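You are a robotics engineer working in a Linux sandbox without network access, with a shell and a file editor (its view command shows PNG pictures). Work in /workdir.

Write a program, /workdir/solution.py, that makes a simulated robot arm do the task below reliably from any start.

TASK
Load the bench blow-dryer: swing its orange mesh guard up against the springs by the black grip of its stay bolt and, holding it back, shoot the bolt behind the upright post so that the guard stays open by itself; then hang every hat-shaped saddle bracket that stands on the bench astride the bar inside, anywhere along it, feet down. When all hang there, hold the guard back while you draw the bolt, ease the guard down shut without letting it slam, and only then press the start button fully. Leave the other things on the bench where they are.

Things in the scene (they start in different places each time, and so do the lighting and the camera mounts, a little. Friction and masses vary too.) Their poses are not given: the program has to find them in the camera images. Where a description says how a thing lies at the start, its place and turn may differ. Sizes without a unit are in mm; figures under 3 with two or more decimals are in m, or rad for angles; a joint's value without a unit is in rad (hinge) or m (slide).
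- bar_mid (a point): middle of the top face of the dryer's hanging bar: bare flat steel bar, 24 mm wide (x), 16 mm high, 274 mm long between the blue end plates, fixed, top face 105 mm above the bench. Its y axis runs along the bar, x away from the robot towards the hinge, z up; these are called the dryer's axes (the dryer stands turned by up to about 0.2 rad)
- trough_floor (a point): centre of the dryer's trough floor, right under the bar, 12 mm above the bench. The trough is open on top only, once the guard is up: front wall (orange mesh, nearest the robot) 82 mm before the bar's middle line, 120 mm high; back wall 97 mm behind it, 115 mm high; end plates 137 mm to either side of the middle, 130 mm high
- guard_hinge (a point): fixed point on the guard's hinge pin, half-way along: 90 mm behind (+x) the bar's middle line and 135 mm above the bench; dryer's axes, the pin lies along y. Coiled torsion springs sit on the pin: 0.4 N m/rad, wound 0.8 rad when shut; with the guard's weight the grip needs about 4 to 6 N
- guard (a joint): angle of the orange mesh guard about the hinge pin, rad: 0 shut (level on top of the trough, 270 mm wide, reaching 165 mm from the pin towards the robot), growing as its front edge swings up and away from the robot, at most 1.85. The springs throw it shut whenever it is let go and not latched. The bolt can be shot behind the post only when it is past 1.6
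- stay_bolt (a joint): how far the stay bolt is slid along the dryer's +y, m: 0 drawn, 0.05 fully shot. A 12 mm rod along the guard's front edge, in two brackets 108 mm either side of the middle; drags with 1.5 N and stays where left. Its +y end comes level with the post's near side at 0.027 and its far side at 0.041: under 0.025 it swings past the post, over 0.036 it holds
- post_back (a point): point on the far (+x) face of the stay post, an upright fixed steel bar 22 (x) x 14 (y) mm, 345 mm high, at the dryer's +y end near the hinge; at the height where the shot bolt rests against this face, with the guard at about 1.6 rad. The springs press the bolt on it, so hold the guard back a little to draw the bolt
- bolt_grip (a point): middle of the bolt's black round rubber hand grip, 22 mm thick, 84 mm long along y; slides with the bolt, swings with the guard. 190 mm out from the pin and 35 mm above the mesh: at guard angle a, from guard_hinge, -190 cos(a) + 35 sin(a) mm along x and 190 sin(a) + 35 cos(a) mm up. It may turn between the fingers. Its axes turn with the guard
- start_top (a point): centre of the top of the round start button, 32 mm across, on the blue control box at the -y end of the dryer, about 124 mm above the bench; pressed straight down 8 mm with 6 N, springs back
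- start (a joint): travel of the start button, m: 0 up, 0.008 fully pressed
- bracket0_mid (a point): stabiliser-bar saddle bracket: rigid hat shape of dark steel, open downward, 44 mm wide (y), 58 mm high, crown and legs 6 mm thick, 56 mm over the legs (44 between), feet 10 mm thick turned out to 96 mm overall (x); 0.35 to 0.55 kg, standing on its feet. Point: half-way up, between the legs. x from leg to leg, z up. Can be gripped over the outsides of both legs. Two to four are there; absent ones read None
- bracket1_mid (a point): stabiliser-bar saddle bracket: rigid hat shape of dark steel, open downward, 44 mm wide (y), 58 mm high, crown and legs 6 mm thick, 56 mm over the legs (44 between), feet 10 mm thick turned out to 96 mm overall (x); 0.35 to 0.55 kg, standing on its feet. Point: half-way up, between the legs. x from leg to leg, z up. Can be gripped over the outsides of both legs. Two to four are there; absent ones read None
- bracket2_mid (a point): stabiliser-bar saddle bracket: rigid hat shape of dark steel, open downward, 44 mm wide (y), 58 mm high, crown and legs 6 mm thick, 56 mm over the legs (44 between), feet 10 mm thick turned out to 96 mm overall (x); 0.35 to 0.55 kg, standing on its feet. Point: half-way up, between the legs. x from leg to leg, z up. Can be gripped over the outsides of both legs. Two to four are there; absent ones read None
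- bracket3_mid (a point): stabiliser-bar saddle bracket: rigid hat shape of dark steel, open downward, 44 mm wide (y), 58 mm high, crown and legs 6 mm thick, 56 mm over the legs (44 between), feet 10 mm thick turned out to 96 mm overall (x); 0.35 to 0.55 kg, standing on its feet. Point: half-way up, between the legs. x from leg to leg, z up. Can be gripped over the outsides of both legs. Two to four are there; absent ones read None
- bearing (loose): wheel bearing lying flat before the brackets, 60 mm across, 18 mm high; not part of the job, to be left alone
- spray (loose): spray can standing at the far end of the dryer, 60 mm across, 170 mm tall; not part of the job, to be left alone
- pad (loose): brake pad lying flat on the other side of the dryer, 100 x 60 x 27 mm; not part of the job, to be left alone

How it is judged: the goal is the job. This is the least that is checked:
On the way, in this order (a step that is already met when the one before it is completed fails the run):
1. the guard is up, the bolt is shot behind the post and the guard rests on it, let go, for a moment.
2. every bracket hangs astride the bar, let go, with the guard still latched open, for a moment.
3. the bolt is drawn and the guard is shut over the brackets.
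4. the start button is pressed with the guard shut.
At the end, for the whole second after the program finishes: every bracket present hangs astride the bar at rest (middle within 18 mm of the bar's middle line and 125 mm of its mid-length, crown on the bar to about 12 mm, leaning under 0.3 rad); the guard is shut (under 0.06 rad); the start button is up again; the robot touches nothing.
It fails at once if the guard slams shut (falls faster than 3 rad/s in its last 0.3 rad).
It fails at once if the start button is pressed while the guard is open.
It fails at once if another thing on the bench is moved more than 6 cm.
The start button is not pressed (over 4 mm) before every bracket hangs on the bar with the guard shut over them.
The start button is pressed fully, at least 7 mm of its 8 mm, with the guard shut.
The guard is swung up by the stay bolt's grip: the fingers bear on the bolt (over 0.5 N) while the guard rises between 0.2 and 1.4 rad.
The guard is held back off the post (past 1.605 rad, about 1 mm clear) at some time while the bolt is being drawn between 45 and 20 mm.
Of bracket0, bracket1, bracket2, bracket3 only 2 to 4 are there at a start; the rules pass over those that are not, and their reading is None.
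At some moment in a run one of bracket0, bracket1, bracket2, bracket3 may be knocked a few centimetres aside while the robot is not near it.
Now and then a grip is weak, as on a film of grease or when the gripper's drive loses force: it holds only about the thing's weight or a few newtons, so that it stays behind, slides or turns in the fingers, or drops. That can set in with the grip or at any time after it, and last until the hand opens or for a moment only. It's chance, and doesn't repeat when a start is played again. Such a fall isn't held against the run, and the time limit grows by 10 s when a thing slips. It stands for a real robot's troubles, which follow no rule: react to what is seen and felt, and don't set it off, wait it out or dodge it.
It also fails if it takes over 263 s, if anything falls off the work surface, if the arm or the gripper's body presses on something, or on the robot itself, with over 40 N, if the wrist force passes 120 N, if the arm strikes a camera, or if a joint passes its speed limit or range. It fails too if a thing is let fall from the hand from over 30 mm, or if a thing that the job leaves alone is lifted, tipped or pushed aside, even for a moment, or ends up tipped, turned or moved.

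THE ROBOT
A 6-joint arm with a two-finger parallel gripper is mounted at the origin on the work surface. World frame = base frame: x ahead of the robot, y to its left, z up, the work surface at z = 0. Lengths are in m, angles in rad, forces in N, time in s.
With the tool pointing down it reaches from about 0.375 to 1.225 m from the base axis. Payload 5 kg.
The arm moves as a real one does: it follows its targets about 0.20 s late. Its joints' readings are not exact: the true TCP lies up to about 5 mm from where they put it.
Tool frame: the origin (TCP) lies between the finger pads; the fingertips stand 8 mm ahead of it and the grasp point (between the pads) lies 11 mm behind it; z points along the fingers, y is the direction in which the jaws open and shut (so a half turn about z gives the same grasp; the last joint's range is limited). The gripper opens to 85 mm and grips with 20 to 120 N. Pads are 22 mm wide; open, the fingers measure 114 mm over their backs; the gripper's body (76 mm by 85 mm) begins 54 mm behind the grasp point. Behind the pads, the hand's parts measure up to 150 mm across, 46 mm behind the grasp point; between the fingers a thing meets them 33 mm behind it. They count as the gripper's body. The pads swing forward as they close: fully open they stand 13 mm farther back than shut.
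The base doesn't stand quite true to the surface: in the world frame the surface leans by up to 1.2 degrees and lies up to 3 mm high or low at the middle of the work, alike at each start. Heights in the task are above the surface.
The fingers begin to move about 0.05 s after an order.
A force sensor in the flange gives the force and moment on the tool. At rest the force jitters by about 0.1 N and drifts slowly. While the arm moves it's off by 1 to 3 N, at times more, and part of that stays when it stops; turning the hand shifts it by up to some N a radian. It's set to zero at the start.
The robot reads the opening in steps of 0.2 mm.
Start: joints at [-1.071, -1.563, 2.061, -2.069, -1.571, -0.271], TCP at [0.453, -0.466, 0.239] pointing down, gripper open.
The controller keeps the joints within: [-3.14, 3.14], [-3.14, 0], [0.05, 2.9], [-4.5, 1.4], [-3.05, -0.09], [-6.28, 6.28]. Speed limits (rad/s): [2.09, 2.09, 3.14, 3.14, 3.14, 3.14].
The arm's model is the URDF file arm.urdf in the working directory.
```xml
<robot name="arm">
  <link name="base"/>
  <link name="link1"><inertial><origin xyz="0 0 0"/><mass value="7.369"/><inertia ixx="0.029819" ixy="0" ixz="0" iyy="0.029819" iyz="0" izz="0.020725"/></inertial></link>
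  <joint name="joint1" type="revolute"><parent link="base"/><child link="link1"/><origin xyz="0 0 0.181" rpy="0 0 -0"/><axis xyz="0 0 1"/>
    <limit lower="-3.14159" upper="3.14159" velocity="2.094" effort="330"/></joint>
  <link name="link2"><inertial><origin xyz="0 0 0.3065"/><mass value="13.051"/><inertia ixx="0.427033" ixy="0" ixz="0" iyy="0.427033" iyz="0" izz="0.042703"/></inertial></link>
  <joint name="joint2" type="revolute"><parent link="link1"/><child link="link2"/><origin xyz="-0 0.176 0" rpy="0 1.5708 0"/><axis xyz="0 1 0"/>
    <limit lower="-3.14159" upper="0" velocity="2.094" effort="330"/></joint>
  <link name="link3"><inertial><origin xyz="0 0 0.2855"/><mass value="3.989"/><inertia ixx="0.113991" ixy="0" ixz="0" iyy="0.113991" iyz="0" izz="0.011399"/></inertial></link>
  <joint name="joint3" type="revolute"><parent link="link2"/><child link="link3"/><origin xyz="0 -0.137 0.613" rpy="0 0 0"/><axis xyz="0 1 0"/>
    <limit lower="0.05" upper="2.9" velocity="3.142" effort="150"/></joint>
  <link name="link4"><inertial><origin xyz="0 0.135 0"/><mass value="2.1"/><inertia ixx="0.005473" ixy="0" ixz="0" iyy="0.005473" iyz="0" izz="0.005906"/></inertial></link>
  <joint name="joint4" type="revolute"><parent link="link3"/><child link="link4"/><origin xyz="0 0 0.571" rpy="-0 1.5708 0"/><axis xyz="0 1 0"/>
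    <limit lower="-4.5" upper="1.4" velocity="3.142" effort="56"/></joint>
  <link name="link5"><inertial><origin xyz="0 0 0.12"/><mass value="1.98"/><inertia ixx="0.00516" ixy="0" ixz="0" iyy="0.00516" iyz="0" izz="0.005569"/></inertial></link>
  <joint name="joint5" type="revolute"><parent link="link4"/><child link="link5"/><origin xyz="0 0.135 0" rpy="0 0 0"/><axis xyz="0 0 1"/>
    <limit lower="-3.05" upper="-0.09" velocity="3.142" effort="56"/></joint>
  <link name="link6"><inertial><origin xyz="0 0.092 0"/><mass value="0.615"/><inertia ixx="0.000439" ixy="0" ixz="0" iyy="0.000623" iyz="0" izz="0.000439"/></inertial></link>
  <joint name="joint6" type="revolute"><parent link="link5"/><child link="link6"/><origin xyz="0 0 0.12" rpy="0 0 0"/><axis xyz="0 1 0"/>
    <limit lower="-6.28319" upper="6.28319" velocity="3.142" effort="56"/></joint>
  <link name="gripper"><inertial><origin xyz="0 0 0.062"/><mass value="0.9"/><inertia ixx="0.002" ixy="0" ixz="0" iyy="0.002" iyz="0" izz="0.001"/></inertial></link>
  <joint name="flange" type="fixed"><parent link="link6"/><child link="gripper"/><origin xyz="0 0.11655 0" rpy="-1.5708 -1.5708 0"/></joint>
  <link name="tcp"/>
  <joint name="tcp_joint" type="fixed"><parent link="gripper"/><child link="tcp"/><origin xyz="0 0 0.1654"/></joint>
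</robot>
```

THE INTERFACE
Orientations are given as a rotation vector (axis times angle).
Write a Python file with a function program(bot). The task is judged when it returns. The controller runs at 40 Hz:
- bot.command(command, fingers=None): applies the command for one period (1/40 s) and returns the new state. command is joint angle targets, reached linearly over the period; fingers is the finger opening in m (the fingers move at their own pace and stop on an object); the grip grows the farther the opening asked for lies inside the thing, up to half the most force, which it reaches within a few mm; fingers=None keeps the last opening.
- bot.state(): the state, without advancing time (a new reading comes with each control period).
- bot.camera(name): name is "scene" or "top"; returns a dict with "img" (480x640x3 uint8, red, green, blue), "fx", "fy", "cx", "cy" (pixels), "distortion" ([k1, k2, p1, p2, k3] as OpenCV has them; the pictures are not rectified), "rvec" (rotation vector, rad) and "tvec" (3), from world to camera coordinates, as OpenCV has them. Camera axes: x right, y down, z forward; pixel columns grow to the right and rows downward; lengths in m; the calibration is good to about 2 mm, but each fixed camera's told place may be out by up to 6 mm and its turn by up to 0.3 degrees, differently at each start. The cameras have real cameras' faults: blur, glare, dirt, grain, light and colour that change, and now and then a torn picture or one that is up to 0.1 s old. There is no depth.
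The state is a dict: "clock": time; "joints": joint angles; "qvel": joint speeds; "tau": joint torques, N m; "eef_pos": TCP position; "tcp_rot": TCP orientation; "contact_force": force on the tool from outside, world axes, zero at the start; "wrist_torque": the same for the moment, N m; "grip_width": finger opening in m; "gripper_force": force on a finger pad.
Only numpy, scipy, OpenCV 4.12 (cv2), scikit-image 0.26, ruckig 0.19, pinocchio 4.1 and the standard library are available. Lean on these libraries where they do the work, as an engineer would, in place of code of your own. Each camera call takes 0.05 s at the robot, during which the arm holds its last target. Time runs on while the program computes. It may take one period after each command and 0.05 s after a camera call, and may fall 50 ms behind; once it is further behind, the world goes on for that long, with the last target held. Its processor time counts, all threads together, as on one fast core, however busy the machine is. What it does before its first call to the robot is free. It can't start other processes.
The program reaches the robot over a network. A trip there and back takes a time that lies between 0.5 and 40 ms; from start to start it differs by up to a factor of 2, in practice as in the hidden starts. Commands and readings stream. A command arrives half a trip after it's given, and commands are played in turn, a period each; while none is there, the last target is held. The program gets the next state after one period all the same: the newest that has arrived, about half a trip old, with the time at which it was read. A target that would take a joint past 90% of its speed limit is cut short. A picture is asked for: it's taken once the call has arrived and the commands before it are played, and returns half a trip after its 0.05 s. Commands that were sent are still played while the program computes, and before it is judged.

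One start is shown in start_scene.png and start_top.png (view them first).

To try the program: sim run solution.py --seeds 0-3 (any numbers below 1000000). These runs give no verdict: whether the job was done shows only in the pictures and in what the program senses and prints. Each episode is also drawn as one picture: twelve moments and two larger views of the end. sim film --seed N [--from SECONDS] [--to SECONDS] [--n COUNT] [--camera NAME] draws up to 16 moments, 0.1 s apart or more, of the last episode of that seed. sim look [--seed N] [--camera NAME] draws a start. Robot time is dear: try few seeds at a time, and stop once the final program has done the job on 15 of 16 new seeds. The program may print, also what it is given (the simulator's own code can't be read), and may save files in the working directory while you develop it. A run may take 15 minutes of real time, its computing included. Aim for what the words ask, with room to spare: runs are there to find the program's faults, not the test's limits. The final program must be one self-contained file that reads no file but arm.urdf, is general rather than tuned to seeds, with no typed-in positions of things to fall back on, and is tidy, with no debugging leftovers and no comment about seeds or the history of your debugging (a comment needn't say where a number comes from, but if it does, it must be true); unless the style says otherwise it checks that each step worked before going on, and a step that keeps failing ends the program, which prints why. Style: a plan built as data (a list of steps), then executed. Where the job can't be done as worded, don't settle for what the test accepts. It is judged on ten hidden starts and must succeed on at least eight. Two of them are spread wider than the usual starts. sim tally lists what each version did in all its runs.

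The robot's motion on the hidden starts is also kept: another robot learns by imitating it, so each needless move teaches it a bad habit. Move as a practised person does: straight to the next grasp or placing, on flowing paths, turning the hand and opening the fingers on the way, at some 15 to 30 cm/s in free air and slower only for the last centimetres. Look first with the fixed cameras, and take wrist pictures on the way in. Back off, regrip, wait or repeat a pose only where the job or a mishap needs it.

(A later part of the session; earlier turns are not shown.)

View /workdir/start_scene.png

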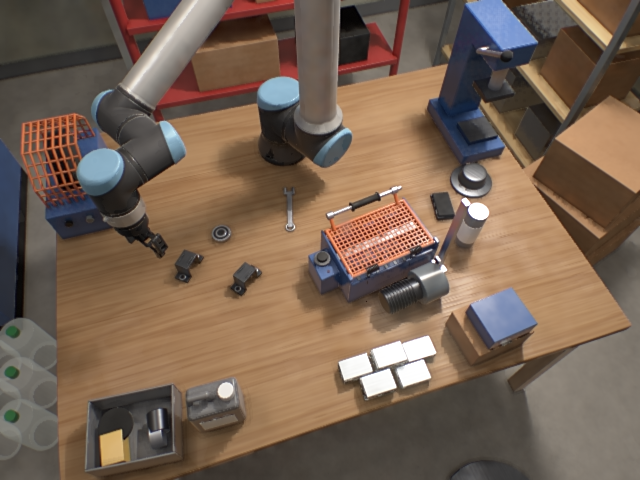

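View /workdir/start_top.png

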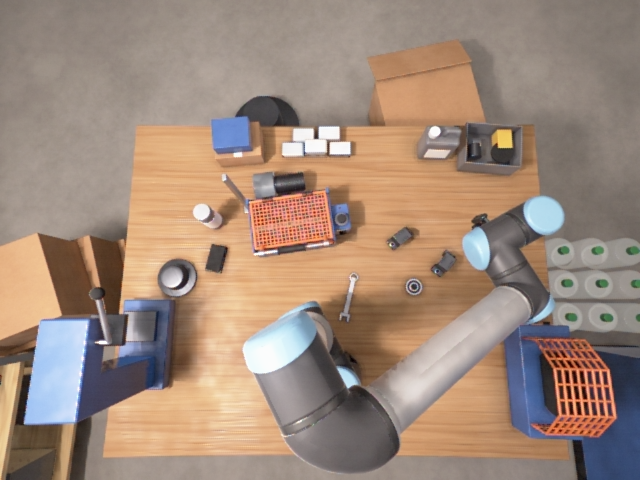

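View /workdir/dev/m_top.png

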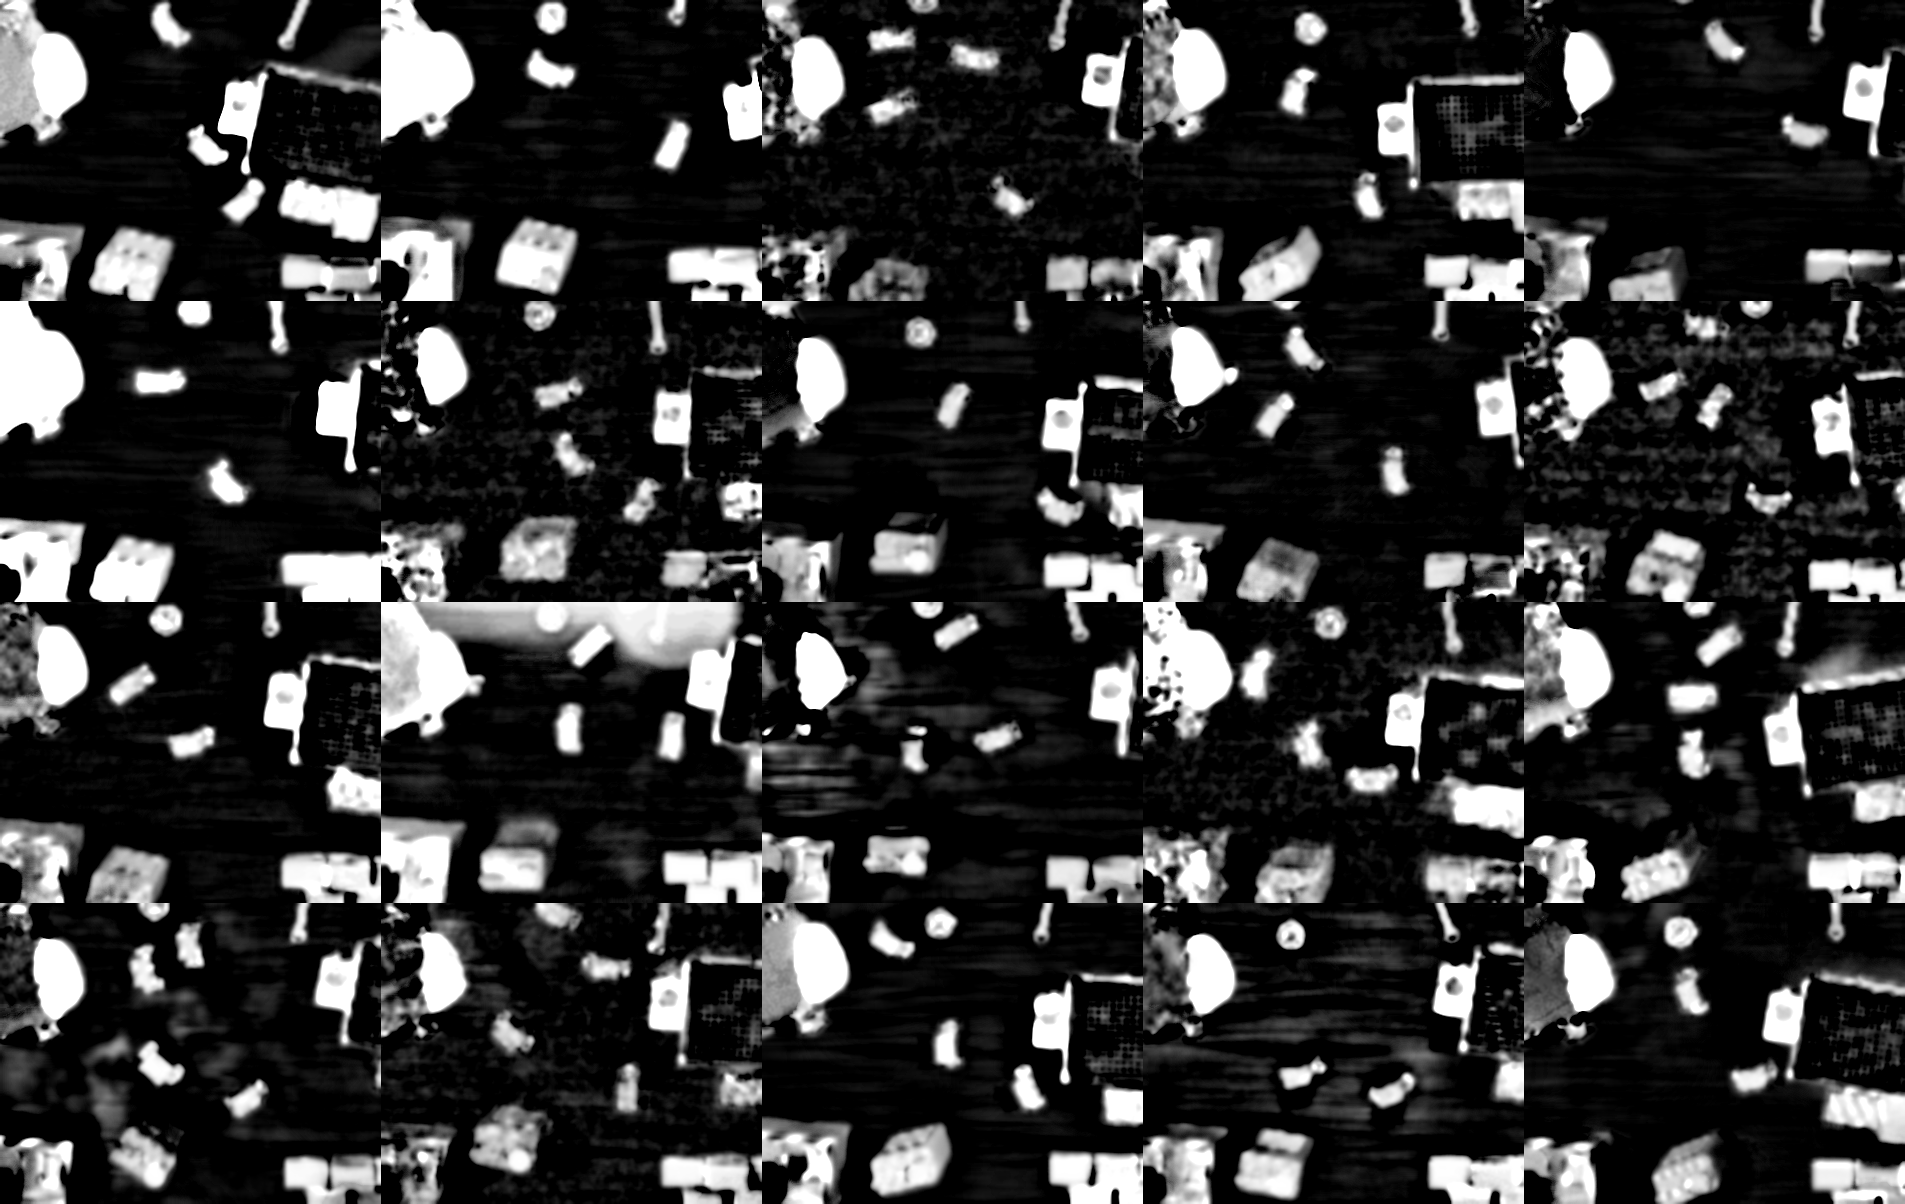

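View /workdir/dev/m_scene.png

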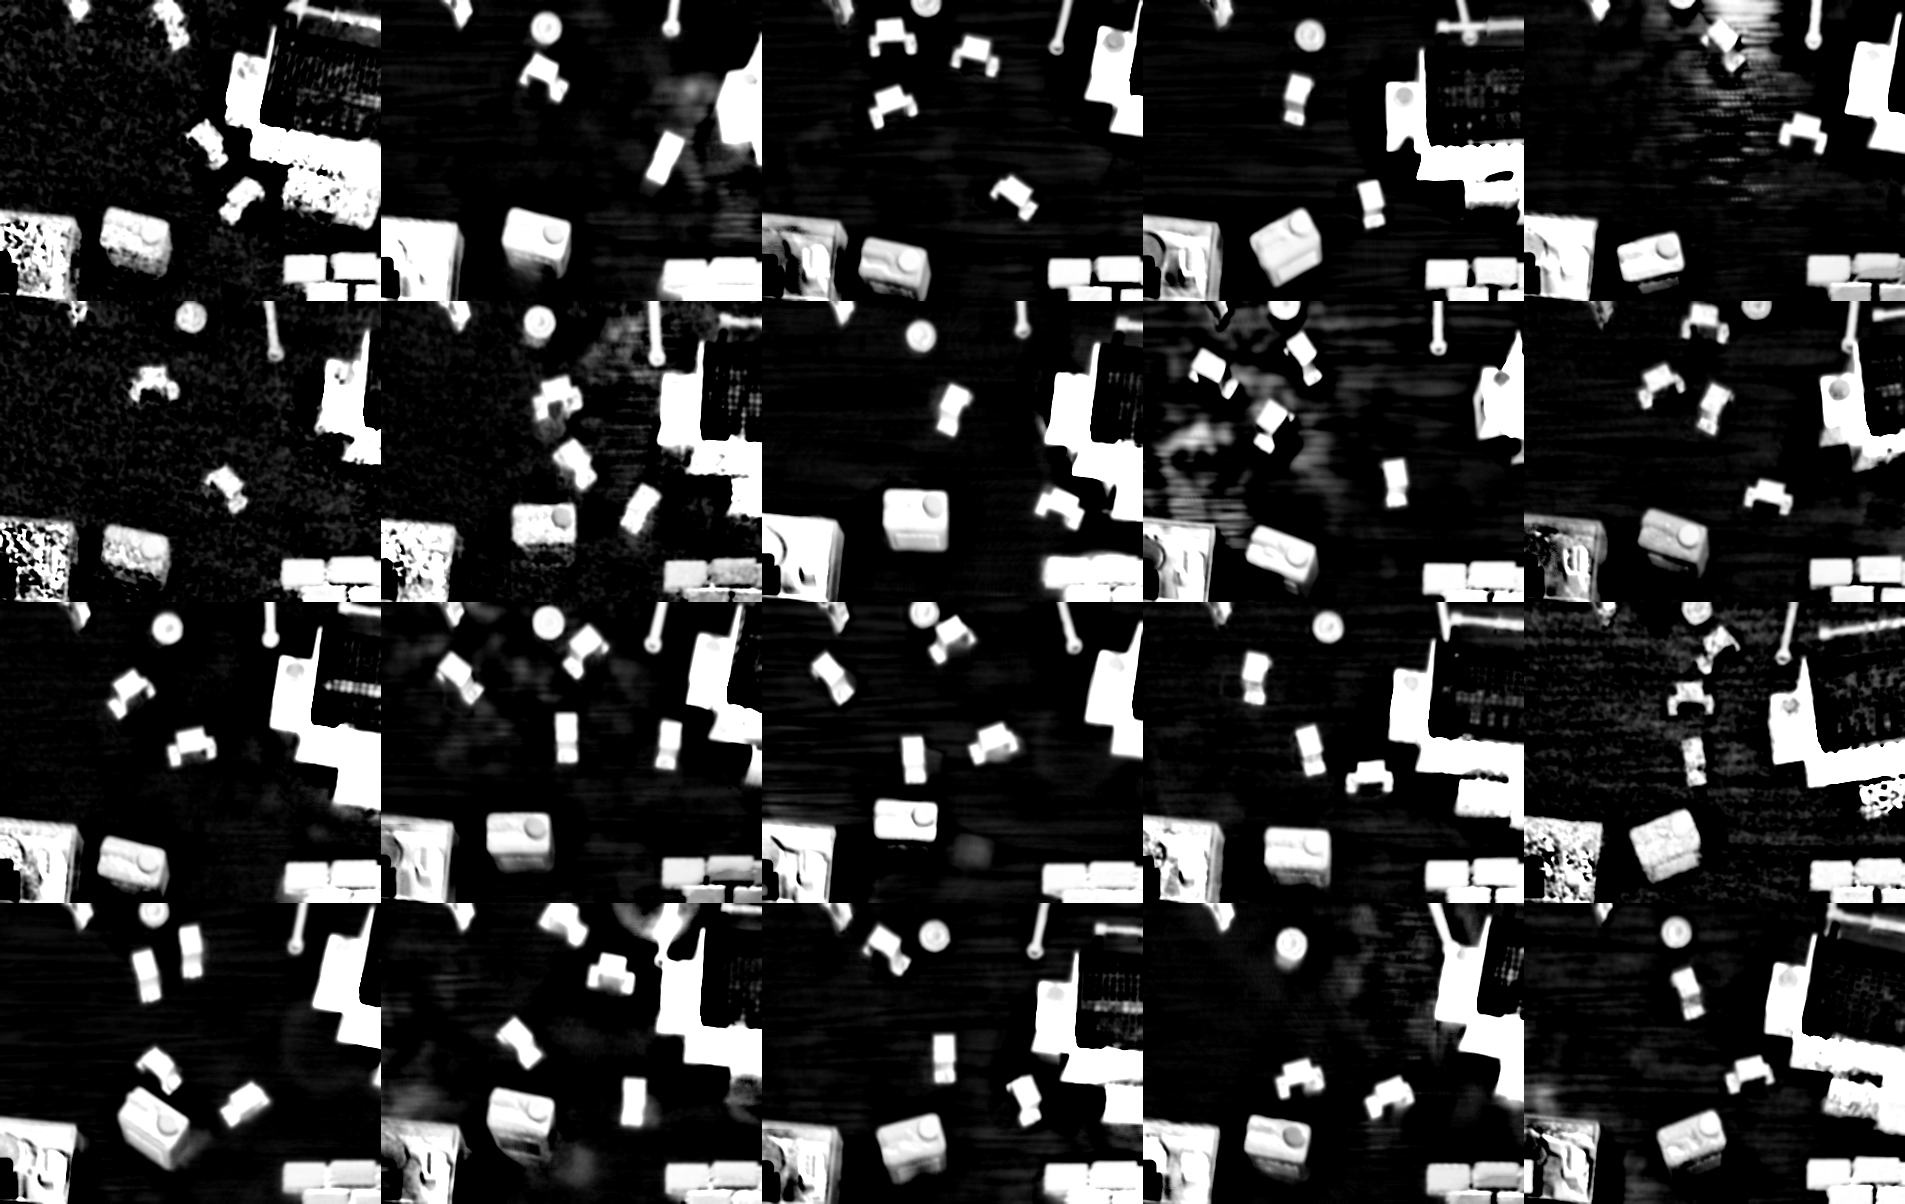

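```bash
cd /workdir; cat >> dev/vision.py <<'E'


PLAN_Z, PLAN_RES = 0.03, 0.0025
HAT = [box((-48, -22), (-22, 22), (0, 10)), box((22, 48), (-22, 22), (0, 10)), box((-28, 28), (-22, 22), (52, 58)),
       box((-28, -22), (-22, 22), (0, 58)), box((22, 28), (-22, 22), (0, 58))]
SHAPES = {  # name: (convex parts, period of the yaw)
    "standing": (HAT, np.pi),
    "on its side": ([np.c_[p[:, 0], p[:, 2] - 0.029, p[:, 1] + 0.022] for p in HAT], 2 * np.pi),
    "on its crown": ([p * (1, 1, -1) + (0, 0, 0.058) for p in HAT], np.pi),
    "bearing": ([np.vstack([disc(0, 0, 0, 30), disc(0, 0, 18, 30)])], 0.1),
}


def greyness(view, centre, half):
    rgb = cv2.GaussianBlur(view.plan(centre, half, PLAN_Z, PLAN_RES), (0, 0), 0.8)
    warmth = (rgb[..., 0] - rgb[..., 2]) / (rgb[..., 0] + rgb[..., 2] + 20)
    small = cv2.resize(np.clip(warmth * 400, 0, 255), None, fx=0.25, fy=0.25, interpolation=cv2.INTER_AREA).astype(np.uint8)
    wood = cv2.resize(cv2.medianBlur(small, 23), warmth.shape[::-1]).astype(np.float32) / 400
    return np.clip(1 - warmth / np.maximum(wood, 0.04), 0, 1)


class Bench:
    HALF = 0.075

    def __init__(self, views, centre, half):
        self.views = views
        self.maps = [greyness(v, centre, half) for v in views]
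        self.corner = np.array(centre) - (np.array(self.maps[0].shape) - 1) / 2 * PLAN_RES

    def spots(self):
        found = []
        for grey in self.maps:
            blob = cv2.GaussianBlur(grey, (0, 0), 0.014 / PLAN_RES) - cv2.GaussianBlur(grey, (0, 0), 0.04 / PLAN_RES)
            peaks = (blob == cv2.dilate(blob, np.ones((21, 21)))) & (blob > 0.2)
            found += [(blob[tuple(c)], self.corner + c * PLAN_RES) for c in np.argwhere(peaks)]
        spots = []
        for _, xy in sorted(found, key=lambda f: -f[0]):
            if all(np.linalg.norm(xy - other) > 0.03 for other in spots):
                spots.append(xy)
        return spots

    def scores(self, shape, xy, yaw, reach):
        cell = np.round((xy - self.corner) / PLAN_RES)
        xy = self.corner + cell * PLAN_RES
        size = 2 * (round(self.HALF / PLAN_RES) + round(reach / PLAN_RES)) + 1
        out = []
        for view, grey in zip(self.views, self.maps):
            window = cv2.getRectSubPix(grey, (size, size), tuple(cell[::-1]))
            model = view.draw([(p, 1) for p in SHAPES[shape][0]], Place(*xy, yaw), (self.HALF,) * 2, PLAN_Z, PLAN_RES, 0)
            model = cv2.GaussianBlur(model, (0, 0), 1.2)
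            near = cv2.dilate((model > 0.5).astype(np.uint8), RIM).astype(np.float32)
            n = near.sum()
            model = (model - (model * near).sum() / n) * near
            corr = lambda a, b: cv2.matchTemplate(a, b, cv2.TM_CCORR)
            spread = corr(window ** 2, near) - corr(window, near) ** 2 / n
            out.append(corr(window, model) / np.sqrt((spread + n * 0.005) * (model ** 2).sum()))
        return xy, np.array(out)

    def fit(self, shape, xy, reach=0.025):
        def best_of(xy, yaws, reach):
            best = (-1,)
            for yaw in yaws:
                at, score = self.scores(shape, xy, yaw, reach)
                joint = (np.clip(score, 0, 1) ** 6).sum(0)
                cell = np.unravel_index(joint.argmax(), joint.shape)
                if joint[cell] > best[0]:
                    best = (joint[cell], at + (np.array(cell) - (len(joint) - 1) / 2) * PLAN_RES, yaw, score[:, cell[0], cell[1]])
            return best
        best = best_of(xy, np.arange(0, SHAPES[shape][1], np.pi / 10), reach)
        if shape != "bearing" and best[3].max() > 0.6:
            best = best_of(best[1], best[2] + np.arange(-3, 4) * 0.05, 0.005)
        return best


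RIM = cv2.getStructuringElement(cv2.MORPH_ELLIPSE, (13, 13))
E
cat > dev/a4.py <<'E'
import sys,time,pickle;sys.path.insert(0,'dev')
from vision import *
P=pickle.load(open('dev/poses.pkl','rb'))
for s in range(20):
    d=pickle.load(open(f'dev/data/s{s}.pkl','rb'))
    a,b=P[s,'top'],P[s,'scene'];D=Place((a.x+b.x)/2,(a.y+b.y)/2,(a.yaw+b.yaw)/2)
    V=[View(d[c][:1],(D.x-P[s,c].x,D.y-P[s,c].y)) for c in('top','scene')]
    t=time.process_time();B=Bench(V,(.55,-.25),(.38,.45));sp=B.spots();t1=time.process_time()-t
    print('seed',s,len(sp),round(t1,3))
    for xy in sp:
        l=D.local([*xy,0]);r=np.hypot(*xy)
        if not .33<r<.9 or (l[1]>-.2 and -.12<l[0]<.11) or l[1]>-.06: continue
        t=time.process_time();f=B.fit('standing',xy);t1=time.process_time()-t
        if f[3].max()>.6: print('  ',f[1].round(3),round(f[2],2),f[3].round(2),'r %.2f'%r,D.local([*f[1],0])[:2].round(3),*[B.fit(k,xy)[3].round(2) for k in list(SHAPES)[1:]],round(t1,3))
E
python dev/a4.py
```

```text
seed 0 49 0.05
   [ 0.345 -0.292] 0.58 [0.94 0.86] r 0.46 [-0.125 -0.351] [0.22 0.57] [0.56 0.76] [0.66 0.43] 0.073
   [ 0.7   -0.145] 2.35 [0.91 0.94] r 0.72 [ 0.195 -0.137] [0.29 0.49] [0.84 0.33] [0.73 0.43] 0.07
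   [ 0.588 -0.217] 0.73 [0.94 0.9 ] r 0.63 [ 0.098 -0.23 ] [0.25 0.5 ] [0.38 0.72] [0.67 0.36] 0.071
   [ 0.288 -0.492] 0.63 [-0.18  0.66] r 0.57 [-0.143 -0.558] [-0.01  0.49] [-0.18  0.6 ] [-0.05  0.71] 0.079
   [ 0.243 -0.528] 0.89 [0.09 0.63] r 0.58 [-0.18  -0.601] [-0.07  0.58] [0.56 0.56] [0.38 0.58] 0.078
   [ 0.348 -0.292] 0.63 [0.93 0.82] r 0.47 [-0.123 -0.35 ] [0.13 0.54] [0.56 0.76] [0.65 0.43] 0.079
   [ 0.765 -0.397] 2.93 [-0.04  0.63] r 0.85 [ 0.307 -0.372] [-0.09  0.47] [0.16 0.52] [-0.12  0.53] 0.076
   [ 0.765 -0.397] 2.93 [-0.04  0.63] r 0.86 [ 0.307 -0.372] [-0.09  0.47] [0.21 0.55] [-0.05  0.49] 0.068
seed 1 40 0.047
   [ 0.335 -0.29 ] 2.93 [0.66 0.44] r 0.45 [-0.247 -0.512] [0.21 0.49] [0.6  0.58] [0.96 0.94] 0.077
   [ 0.602 -0.055] 2.68 [0.95 0.97] r 0.61 [ 0.058 -0.328] [0.37 0.51] [0.52 0.97] [0.68 0.71] 0.074
   [ 0.445 -0.302] 1.11 [0.96 0.94] r 0.54 [-0.141 -0.544] [0.2  0.67] [0.76 0.4 ] [0.66 0.06] 0.076
   [ 0.243 -0.52 ] 0.94 [0.09 0.66] r 0.57 [-0.379 -0.721] [0.22 0.6 ] [0.52 0.6 ] [0.44 0.67] 0.075
   [ 0.753 -0.35 ] 2.88 [0.02 0.67] r 0.82 [ 0.153 -0.645] [-0.07  0.47] [0.21 0.58] [-0.13  0.53] 0.07
   [ 0.773 -0.275] 2.98 [0.11 0.63] r 0.81 [ 0.186 -0.575] [-0.03  0.47] [0.27 0.58] [-0.1  0.5] 0.073
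seed 2 44 0.036
   [ 0.692 -0.127] 0.94 [0.76 0.91] r 0.69 [ 0.269 -0.311] [0.08 0.56] [0.28 0.62] [ 0.75 -0.19] 0.074
   [ 0.413 -0.207] 1.36 [0.88 0.89] r 0.45 [ 0.005 -0.434] [0.19 0.66] [0.84 0.21] [-0.19  0.65] 0.07
   [ 0.513 -0.372] 1.93 [0.84 0.93] r 0.63 [ 0.13  -0.581] [0.33 0.63] [0.84 0.31] [0.77 0.31] 0.074
   [ 0.293 -0.3  ] 0.99 [0.63 0.26] r 0.43 [-0.098 -0.545] [0.18 0.48] [0.57 0.57] [0.89 0.94] 0.075
   [ 0.378 -0.375] 1.67 [0.84 0.92] r 0.52 [-0.003 -0.605] [0.34 0.7 ] [0.83 0.2 ] [0.68 0.14] 0.069
   [ 0.845 -0.02 ] 1.83 [0.56 0.63] r 0.85 [ 0.402 -0.18 ] [0.4  0.43] [0.64 0.39] [0.7  0.35] 0.069
   [ 0.84 -0.33] -0.05 [0.12 0.63] r 0.89 [ 0.447 -0.487] [0.03 0.45] [0.34 0.59] [-0.11  0.56] 0.076
   [ 0.498 -0.518] 2.3 [ 0.61 -0.04] r 0.73 [ 0.139 -0.727] [ 0.47 -0.02] [0.58 0.  ] [ 0.51 -0.07] 0.072
seed 3 48 0.037
   [ 0.348 -0.295] 0.05 [0.63 0.5 ] r 0.46 [-0.206 -0.344] [0.22 0.46] [0.61 0.58] [0.95 0.93] 0.072
   [ 0.488 -0.322] 2.88 [0.91 0.89] r 0.57 [-0.067 -0.376] [0.29 0.6 ] [0.78 0.45] [0.56 0.8 ] 0.061
   [ 0.698 -0.175] 0.16 [0.82 0.92] r 0.71 [ 0.148 -0.236] [0.18 0.49] [0.49 0.86] [0.77 0.43] 0.062
   [ 0.84  -0.025] 1.83 [0.65 0.61] r 0.84 [ 0.296 -0.091] [0.41 0.42] [0.55 0.57] [0.43 0.65] 0.078
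   [ 0.205 -0.52 ] 0.0 [0.19 0.62] r 0.58 [-0.356 -0.564] [-0.03  0.67] [0.06 0.7 ] [0.27 0.71] 0.078
   [ 0.498 -0.322] -0.15 [0.76 0.77] r 0.62 [-0.057 -0.376] [0.26 0.59] [0.43 0.81] [0.73 0.51] 0.077
seed 4 36 0.038
   [ 0.275 -0.307] 1.78 [0.62 0.19] r 0.41 [-0.141 -0.554] [-0.03  0.46] [0.54 0.52] [0.94 0.86] 0.074
   [ 0.565 -0.07 ] 1.31 [0.88 0.95] r 0.56 [ 0.106 -0.272] [-0.09  0.61] [0.68 0.27] [0.61 0.08] 0.075
   [ 0.233 -0.54 ] 0.99 [0.23 0.62] r 0.59 [-0.145 -0.79 ] [0.17 0.55] [-0.06  0.54] [-0.09  0.62] 0.069
   [ 0.383 -0.232] 0.73 [0.87 0.56] r 0.45 [-0.047 -0.462] [0.16 0.47] [0.74 0.09] [0.63 0.25] 0.061
   [ 0.84  -0.015] 1.52 [0.37 0.6 ] r 0.84 [ 0.368 -0.172] [0.38 0.42] [0.63 0.46] [0.67 0.64] 0.045
   [ 0.485 -0.5  ] 2.2 [0.63 0.01] r 0.71 [ 0.098 -0.709] [ 0.47 -0.01] [0.63 0.08] [ 0.55 -0.03] 0.046
   [ 0.39 -0.23] 0.79 [0.83 0.42] r 0.47 [-0.04  -0.458] [-0.02  0.4 ] [0.74 0.16] [0.63 0.25] 0.071
seed 5 46 0.045
   [ 0.32 -0.24] 1.47 [0.66 0.22] r 0.40 [-0.16  -0.466] [0.23 0.47] [0.61 0.52] [0.95 0.92] 0.072
   [ 0.668 -0.178] 0.73 [0.92 0.88] r 0.70 [ 0.181 -0.375] [0.28 0.55] [0.69 0.3 ] [0.67 0.1 ] 0.074
   [ 0.462 -0.32 ] 1.62 [0.93 0.84] r 0.57 [-0.011 -0.534] [0.31 0.6 ] [0.88 0.35] [0.69 0.2 ] 0.074
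   [ 0.842 -0.017] 1.57 [0.49 0.6 ] r 0.84 [ 0.341 -0.2  ] [0.41 0.39] [0.47 0.56] [0.65 0.57] 0.073
   [ 0.805 -0.317] 0.0 [0.22 0.6 ] r 0.85 [ 0.33  -0.502] [0.02 0.47] [0.44 0.58] [-0.    0.56] 0.072
   [ 0.248 -0.528] 1.04 [-0.01  0.64] r 0.59 [-0.208 -0.759] [0.09 0.54] [0.32 0.56] [0.3 0.6] 0.073
seed 6 47 0.039
   [ 0.348 -0.315] 2.78 [0.55 0.67] r 0.46 [-0.166 -0.449] [0.09 0.59] [0.54 0.59] [0.94 0.93] 0.072
   [ 0.705 -0.11 ] 2.61 [0.86 0.96] r 0.71 [ 0.182 -0.228] [0.27 0.54] [0.51 0.9 ] [0.66 0.67] 0.072
   [ 0.615 -0.245] 0.73 [0.84 0.94] r 0.66 [ 0.098 -0.367] [-0.08  0.55] [0.42 0.76] [0.28 0.73] 0.069
   [ 0.488 -0.28 ] 1.83 [0.87 0.91] r 0.55 [-0.028 -0.408] [0.19 0.65] [0.84 0.33] [0.75 0.2 ] 0.062
   [ 0.293 -0.492] 0.63 [0.01 0.63] r 0.57 [-0.213 -0.629] [-0.01  0.47] [-0.04  0.57] [-0.03  0.69] 0.048
   [ 0.25 -0.53] 0.94 [0.08 0.64] r 0.59 [-0.254 -0.668] [0.15 0.56] [0.55 0.55] [0.33 0.63] 0.069
   [ 0.845 -0.015] 1.57 [0.51 0.65] r 0.84 [ 0.318 -0.127] [0.5  0.33] [0.67 0.5 ] [0.58 0.61] 0.067
   [ 0.742 -0.342] 0.0 [-0.07  0.67] r 0.81 [ 0.23  -0.459] [-0.1   0.48] [0.09 0.63] [-0.12  0.52] 0.048
   [ 0.475 -0.505] 2.15 [ 0.64 -0.01] r 0.70 [-0.03  -0.633] [ 0.47 -0.02] [ 0.65 -0.06] [0.56 0.  ] 0.08
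   [ 0.742 -0.265] -0.05 [0.1  0.62] r 0.81 [ 0.226 -0.381] [-0.04  0.48] [0.27 0.62] [0.26 0.46] 0.081
seed 7 46 0.04
   [ 0.38  -0.317] 2.68 [0.55 0.6 ] r 0.48 [-0.119 -0.478] [0.14 0.49] [0.56 0.57] [0.93 0.87] 0.069
   [ 0.51 -0.25] 2.73 [0.85 0.94] r 0.56 [ 0.003 -0.396] [0.31 0.57] [0.83 0.46] [0.5  0.74] 0.068
   [ 0.71  -0.035] 1.16 [0.84 0.97] r 0.70 [ 0.178 -0.161] [0.64 0.14] [0.63 0.38] [0.61 0.05] 0.062
   [ 0.278 -0.49 ] 0.63 [-0.28  0.65] r 0.56 [-0.202 -0.66 ] [-0.09  0.48] [-0.24  0.58] [-0.02  0.71] 0.061
   [ 0.838 -0.022] 1.78 [0.64 0.57] r 0.84 [ 0.303 -0.134] [0.4  0.37] [0.61 0.52] [0.67 0.38] 0.065
   [ 0.238 -0.525] 0.94 [0.08 0.66] r 0.58 [-0.238 -0.7  ] [0.01 0.56] [0.38 0.62] [0.19 0.64] 0.068
   [ 0.715 -0.362] 0.0 [-0.09  0.64] r 0.79 [ 0.219 -0.486] [-0.04  0.46] [0.06 0.55] [-0.21  0.52] 0.073
seed 8 41 0.026
   [ 0.65  -0.127] 0.15 [0.88 0.9 ] r 0.65 [ 0.114 -0.384] [0.23 0.51] [0.48 0.87] [0.74 0.48] 0.048
   [ 0.435 -0.495] 1.09 [0.4  0.77] r 0.65 [-0.141 -0.725] [0.14 0.55] [0.2  0.58] [0.11 0.76] 0.05
   [ 0.288 -0.342] 2.78 [0.63 0.45] r 0.46 [-0.27  -0.556] [0.23 0.53] [0.55 0.59] [0.91 0.88] 0.068
   [ 0.403 -0.312] 0.63 [0.84 0.77] r 0.50 [-0.153 -0.54 ] [0.17 0.56] [0.41 0.69] [0.25 0.76] 0.073
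   [ 0.538 -0.372] 2.56 [0.88 0.79] r 0.64 [-0.025 -0.615] [0.37 0.5 ] [0.85 0.3 ] [0.26 0.78] 0.073
   [ 0.845 -0.027] 1.83 [0.64 0.54] r 0.85 [ 0.32  -0.307] [0.47 0.36] [0.59 0.49] [0.54 0.62] 0.071
   [ 0.788 -0.385] 2.83 [0.02 0.61] r 0.89 [ 0.221 -0.656] [-0.08  0.49] [0.14 0.55] [-0.11  0.5 ] 0.077
   [ 0.545 -0.375] 2.56 [0.82 0.65] r 0.69 [-0.018 -0.618] [0.26 0.5 ] [0.4  0.67] [0.68 0.43] 0.069
   [ 0.435 -0.495] 1.09 [0.4  0.77] r 0.67 [-0.141 -0.725] [0.14 0.54] [0.16 0.61] [ 0.42 -0.05] 0.046
seed 9 51 0.023
   [ 0.692 -0.142] 1.36 [0.74 0.91] r 0.70 [ 0.141 -0.319] [0.58 0.19] [0.05 0.51] [-0.31  0.55] 0.047
   [ 0.51 -0.25] 2.68 [0.82 0.88] r 0.56 [-0.053 -0.405] [0.23 0.54] [0.47 0.77] [0.48 0.73] 0.048
   [ 0.47 -0.36] 1.98 [0.79 0.87] r 0.58 [-0.105 -0.51 ] [0.23 0.62] [0.78 0.28] [-0.12  0.64] 0.047
   [ 0.348 -0.27 ] 1.42 [0.75 0.86] r 0.43 [-0.217 -0.406] [0.18 0.71] [0.71 0.27] [ 0.74 -0.09] 0.048
   [ 0.842 -0.017] 1.83 [0.57 0.65] r 0.84 [ 0.304 -0.212] [0.39 0.45] [0.42 0.62] [0.42 0.64] 0.047
   [ 0.498 -0.502] 2.25 [0.62 0.02] r 0.71 [-0.094 -0.654] [0.46 0.01] [0.62 0.02] [ 0.55 -0.02] 0.049
   [ 0.763 -0.37 ] 2.93 [-0.08  0.61] r 0.86 [ 0.184 -0.553] [-0.08  0.47] [0.52 0.16] [-0.17  0.52] 0.049
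   [ 0.25  -0.528] 0.99 [0.22 0.63] r 0.58 [-0.343 -0.651] [0.28 0.54] [0.29 0.65] [0.31 0.52] 0.048
   [0.903 0.025] 1.57 [0.3  0.68] r 0.89 [ 0.368 -0.177] [0.34 0.42] [0.07 0.61] [-0.24  0.55] 0.047
seed 10 47 0.029
   [ 0.475 -0.372] 2.2 [0.92 0.9 ] r 0.60 [ 0.025 -0.489] [0.32 0.61] [0.92 0.32] [0.7 0.4] 0.047
   [ 0.585 -0.25 ] 1.78 [0.91 0.94] r 0.63 [ 0.117 -0.352] [0.21 0.56] [0.83 0.35] [0.72 0.19] 0.048
   [ 0.225 -0.528] 2.35 [0.66 0.34] r 0.58 [-0.201 -0.677] [0.09 0.62] [0.65 0.52] [0.54 0.71] 0.047
   [ 0.808 -0.405] 2.98 [-0.13  0.62] r 0.89 [ 0.359 -0.475] [-0.14  0.48] [0.16 0.54] [-0.08  0.53] 0.047
seed 11 36 0.023
   [ 0.56  -0.257] 0.0 [0.93 0.96] r 0.62 [ 0.158 -0.423] [0.26 0.51] [0.53 0.96] [0.65 0.73] 0.047
   [ 0.575 -0.052] -0.15 [0.93 0.95] r 0.58 [ 0.134 -0.219] [0.28 0.55] [0.56 0.94] [0.62 0.74] 0.05
   [ 0.445 -0.477] 0.89 [0.43 0.93] r 0.65 [ 0.087 -0.661] [0.1  0.58] [0.14 0.79] [0.09 0.77] 0.051
   [ 0.243 -0.535] 0.84 [0.1  0.66] r 0.59 [-0.101 -0.755] [0.04 0.59] [0.11 0.55] [0.05 0.76] 0.048
   [ 0.39 -0.22] 2.35 [0.72 0.93] r 0.43 [-0.016 -0.418] [0.19 0.63] [0.31 0.7 ] [0.05 0.73] 0.051
   [ 0.76 -0.39] -0.05 [-0.19  0.63] r 0.86 [ 0.379 -0.515] [-0.14  0.48] [0.11 0.55] [0.04 0.52] 0.05
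   [ 0.393 -0.22 ] 2.3 [0.71 0.91] r 0.49 [-0.014 -0.418] [0.19 0.57] [0.32 0.7 ] [0.59 0.46] 0.051
   [ 0.445 -0.477] 0.89 [0.43 0.93] r 0.66 [ 0.087 -0.661] [0.1  0.58] [0.14 0.79] [0.14 0.57] 0.049
seed 12 40 0.025
   [ 0.6   -0.325] 0.1 [0.71 0.94] r 0.68 [ 0.168 -0.538] [0.51 0.44] [0.32 0.94] [0.74 0.53] 0.05
   [ 0.575 -0.162] 1.93 [0.8 0.9] r 0.59 [ 0.122 -0.38 ] [0.11 0.56] [0.77 0.42] [0.7  0.41] 0.049
   [ 0.44 -0.49] 0.68 [0.36 0.91] r 0.66 [ 0.03  -0.722] [0.   0.59] [0.1  0.83] [0.15 0.72] 0.05
   [ 0.365 -0.247] 2.15 [0.87 0.84] r 0.43 [-0.075 -0.491] [0.23 0.62] [0.85 0.18] [0.66 0.46] 0.05
   [ 0.25 -0.53] 0.94 [-0.27  0.65] r 0.59 [-0.153 -0.786] [-0.08  0.58] [-0.07  0.58] [-0.21  0.64] 0.048
   [ 0.73  -0.375] -0.05 [-0.24  0.64] r 0.81 [ 0.303 -0.57 ] [-0.14  0.5 ] [-0.05  0.56] [-0.07  0.53] 0.071
   [ 0.48  -0.515] 2.15 [ 0.65 -0.04] r 0.72 [ 0.073 -0.742] [ 0.49 -0.05] [0.66 0.24] [0.59 0.05] 0.072
   [ 0.732 -0.3  ] 0.0 [-0.25  0.63] r 0.78 [ 0.296 -0.496] [-0.16  0.5 ] [-0.03  0.59] [-0.04  0.51] 0.069
seed 13 47 0.033
   [ 0.335 -0.257] 0.15 [0.61 0.49] r 0.44 [-0.173 -0.345] [0.22 0.5 ] [0.58 0.57] [0.91 0.93] 0.067
   [ 0.445 -0.405] 2.98 [0.93 0.91] r 0.59 [-0.049 -0.481] [0.34 0.62] [0.45 0.79] [0.58 0.79] 0.068
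   [ 0.588 -0.297] 0.26 [0.89 0.93] r 0.65 [ 0.083 -0.361] [0.09 0.54] [0.33 0.94] [0.4  0.75] 0.075
   [ 0.65  -0.175] 1.62 [0.89 0.94] r 0.66 [ 0.133 -0.233] [0.26 0.58] [0.71 0.35] [0.64 0.4 ] 0.077
   [ 0.852 -0.012] 1.26 [0.68 0.55] r 0.85 [ 0.319 -0.052] [0.48 0.42] [0.7  0.44] [0.68 0.37] 0.076
   [ 0.455 -0.405] -0.1 [0.77 0.79] r 0.63 [-0.039 -0.48 ] [0.29 0.59] [0.41 0.82] [0.68 0.53] 0.079
   [ 0.795 -0.28 ] 0.0 [0.14 0.63] r 0.83 [ 0.287 -0.323] [0.   0.48] [0.36 0.6 ] [-0.04  0.51] 0.077
   [ 0.793 -0.357] -0.1 [-0.11  0.65] r 0.86 [ 0.292 -0.401] [-0.09  0.49] [0.09 0.6 ] [-0.14  0.51] 0.08
seed 14 55 0.038
   [ 0.293 -0.28 ] 2.98 [0.65 0.46] r 0.41 [-0.293 -0.306] [0.24 0.45] [0.6  0.59] [0.93 0.92] 0.075
   [ 0.49 -0.3 ] 1.62 [0.94 0.79] r 0.58 [-0.101 -0.355] [0.37 0.6 ] [0.87 0.15] [0.74 0.12] 0.076
   [ 0.608 -0.292] 0.16 [0.9  0.83] r 0.68 [ 0.017 -0.365] [0.58 0.35] [0.43 0.84] [0.71 0.48] 0.073
   [ 0.39  -0.245] 2.25 [0.94 0.69] r 0.46 [-0.191 -0.286] [0.32 0.61] [0.92 0.16] [0.68 0.33] 0.076
   [ 0.84  -0.015] 1.62 [0.64 0.49] r 0.84 [ 0.288 -0.126] [0.34 0.41] [0.59 0.55] [0.35 0.65] 0.076
   [ 0.758 -0.312] 0.36 [-0.02  0.61] r 0.81 [ 0.162 -0.408] [-0.05  0.44] [0.02 0.54] [-0.18  0.55] 0.076
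   [ 0.785 -0.382] 0.36 [-0.09  0.61] r 0.86 [ 0.179 -0.481] [-0.09  0.43] [-0.04  0.57] [-0.24  0.53] 0.075
   [ 0.363 -0.102] 2.88 [0.63 0.44] r 0.40 [-0.197 -0.141] [0.3  0.44] [0.63 0.37] [0.58 0.38] 0.077
seed 15 43 0.039
   [ 0.695 -0.137] 2.15 [0.81 0.95] r 0.70 [ 0.269 -0.302] [0.23 0.53] [0.55 0.77] [0.74 0.42] 0.079
   [ 0.625 -0.312] 0.84 [0.94 0.94] r 0.71 [ 0.231 -0.486] [0.52 0.21] [0.3  0.73] [0.15 0.66] 0.077
   [ 0.385 -0.25 ] 0.1 [0.9  0.94] r 0.45 [-0.016 -0.468] [0.15 0.62] [0.53 0.92] [0.4  0.75] 0.077
   [ 0.435 -0.34 ] 0.26 [0.92 0.93] r 0.54 [ 0.049 -0.547] [0.17 0.59] [0.54 0.93] [0.41 0.73] 0.07
   [ 0.438 -0.337] 0.26 [0.9  0.93] r 0.57 [ 0.051 -0.544] [0.17 0.58] [0.53 0.93] [0.53 0.65] 0.05
   [ 0.283 -0.485] 0.63 [-0.27  0.61] r 0.56 [-0.075 -0.717] [-0.04  0.45] [-0.18  0.55] [-0.    0.67] 0.071
   [ 0.845 -0.012] 1.57 [0.51 0.62] r 0.84 [ 0.394 -0.152] [0.47 0.43] [0.67 0.41] [0.64 0.56] 0.065
   [ 0.243 -0.52 ] 0.89 [-0.1   0.66] r 0.58 [-0.108 -0.759] [-0.01  0.59] [0.01 0.63] [0.13 0.61] 0.073
   [ 0.495 -0.51 ] 2.3 [ 0.61 -0.01] r 0.72 [ 0.138 -0.704] [0.46 0.  ] [ 0.61 -0.01] [0.56 0.  ] 0.068
   [ 0.712 -0.352] 2.61 [-0.43  0.65] r 0.80 [ 0.324 -0.51 ] [-0.18  0.46] [-0.01  0.56] [-0.33  0.54] 0.062
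seed 16 45 0.035
   [ 0.178 -0.257] -0.05 [0.68 0.6 ] r 0.33 [-0.307 -0.398] [0.26 0.61] [0.49 0.71] [0.69 0.95] 0.055
   [ 0.568 -0.362] 0.78 [0.83 0.96] r 0.67 [ 0.088 -0.48 ] [-0.03  0.58] [0.36 0.81] [0.25 0.71] 0.054
   [ 0.682 -0.13 ] -0.05 [0.85 0.96] r 0.69 [ 0.189 -0.241] [0.15 0.52] [0.51 0.93] [0.72 0.67] 0.062
   [ 0.325 -0.275] 1.04 [0.85 0.89] r 0.42 [-0.159 -0.407] [0.1  0.67] [0.79 0.39] [0.76 0.29] 0.048
   [ 0.435 -0.175] 1.41 [0.85 0.89] r 0.46 [-0.055 -0.301] [0.01 0.65] [0.79 0.32] [0.66 0.41] 0.061
   [ 0.283 -0.49 ] 0.63 [-0.05  0.65] r 0.56 [-0.188 -0.624] [-0.06  0.49] [-0.13  0.59] [-0.    0.68] 0.051
   [ 0.485 -0.502] 2.15 [0.64 0.13] r 0.71 [ 0.014 -0.625] [0.47 0.18] [0.63 0.03] [ 0.57 -0.  ] 0.057
   [ 0.803 -0.345] 2.88 [ 0.64 -0.03] r 0.89 [ 0.322 -0.448] [ 0.48 -0.02] [ 0.55 -0.01] [ 0.61 -0.09] 0.057
   [ 0.243 -0.525] 0.94 [-0.23  0.61] r 0.58 [-0.226 -0.662] [-0.07  0.57] [-0.28  0.6 ] [-0.22  0.55] 0.051
   [ 0.708 -0.39 ] 2.93 [-0.15  0.67] r 0.80 [ 0.23  -0.499] [-0.05  0.49] [0.09 0.57] [-0.27  0.55] 0.049
   [ 0.722 -0.317] -0.1 [0.   0.62] r 0.77 [ 0.24  -0.426] [-0.06  0.49] [0.12 0.55] [-0.22  0.52] 0.049
   [ 0.36  -0.067] 2.78 [0.63 0.41] r 0.35 [-0.136 -0.198] [0.08 0.58] [0.46 0.71] [0.37 0.61] 0.056
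   [ 0.36  -0.067] 2.78 [0.63 0.41] r 0.39 [-0.136 -0.198] [0.2  0.42] [0.63 0.44] [0.52 0.17] 0.055
seed 17 48 0.034
   [ 0.592 -0.262] 0.0 [0.88 0.95] r 0.65 [ 0.068 -0.378] [0.44 0.46] [0.45 0.95] [0.56 0.75] 0.053
   [ 0.68  -0.102] 0.41 [0.91 0.95] r 0.68 [ 0.148 -0.214] [0.16 0.54] [0.79 0.4 ] [0.4  0.71] 0.047
   [ 0.383 -0.38 ] 0.99 [0.87 0.89] r 0.53 [-0.136 -0.506] [0.25 0.65] [0.72 0.56] [0.01 0.7 ] 0.054
   [ 0.248 -0.52 ] 0.99 [-0.15  0.69] r 0.58 [-0.263 -0.653] [-0.03  0.58] [-0.2   0.65] [-0.02  0.73] 0.048
   [ 0.758 -0.29 ] 0.21 [0.16 0.63] r 0.80 [ 0.234 -0.398] [0.   0.49] [0.16 0.55] [-0.11  0.51] 0.051
   [ 0.778 -0.365] 0.26 [0.   0.62] r 0.85 [ 0.258 -0.471] [-0.05  0.46] [0.09 0.58] [-0.16  0.52] 0.059
seed 18 41 0.045
   [ 0.388 -0.335] 2.88 [0.52 0.7 ] r 0.51 [-0.03  -0.507] [0.14 0.61] [0.54 0.62] [0.9  0.93] 0.074
   [ 0.68  -0.135] 1.93 [0.79 0.94] r 0.68 [ 0.226 -0.262] [0.1  0.57] [0.66 0.35] [0.28 0.69] 0.079
   [ 0.645 -0.32 ] 1.78 [0.74 0.94] r 0.71 [ 0.221 -0.45 ] [0.1  0.58] [0.68 0.37] [0.69 0.14] 0.078
   [ 0.285 -0.487] 0.58 [-0.26  0.65] r 0.56 [-0.106 -0.674] [-0.02  0.48] [-0.25  0.57] [-0.01  0.68] 0.075
   [ 0.243 -0.525] 0.94 [0.16 0.63] r 0.58 [-0.142 -0.718] [0.18 0.6 ] [0.38 0.57] [0.19 0.6 ] 0.072
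   [ 0.848 -0.012] 1.57 [0.53 0.63] r 0.84 [ 0.371 -0.113] [0.42 0.44] [0.59 0.41] [0.55 0.63] 0.071
   [ 0.76  -0.395] 2.83 [-0.17  0.61] r 0.86 [ 0.347 -0.505] [-0.13  0.51] [0.04 0.53] [-0.15  0.55] 0.074
   [ 0.49  -0.497] 2.1 [ 0.64 -0.02] r 0.71 [ 0.098 -0.65 ] [ 0.47 -0.  ] [ 0.64 -0.02] [0.56 0.03] 0.051
seed 19 47 0.033
   [ 0.34  -0.332] 0.78 [0.64 0.32] r 0.49 [-0.135 -0.422] [0.19 0.47] [0.6  0.56] [0.92 0.89] 0.053
   [ 0.475 -0.3  ] 0.31 [0.9  0.86] r 0.55 [-0.007 -0.367] [0.2  0.59] [0.57 0.81] [0.42 0.79] 0.068
   [ 0.645 -0.178] 1.83 [0.87 0.88] r 0.66 [ 0.14  -0.217] [0.13 0.58] [0.72 0.22] [0.73 0.03] 0.05
   [ 0.76  -0.257] 0.31 [0.04 0.66] r 0.79 [ 0.267 -0.277] [-0.04  0.51] [-0.05  0.59] [-0.12  0.56] 0.068
   [ 0.48  -0.502] 2.1 [0.64 0.03] r 0.66 [ 0.032 -0.565] [0.45 0.05] [0.64 0.07] [0.46 0.04] 0.048
   [ 0.485 -0.3  ] 0.36 [0.81 0.73] r 0.59 [ 0.003 -0.365] [0.21 0.58] [0.57 0.81] [0.64 0.4 ] 0.049
   [ 0.223 -0.63 ] 2.25 [ 0.64 -0.04] r 0.69 [-0.2   -0.735] [ 0.4  -0.13] [ 0.57 -0.05] [ 0.62 -0.29] 0.07
```

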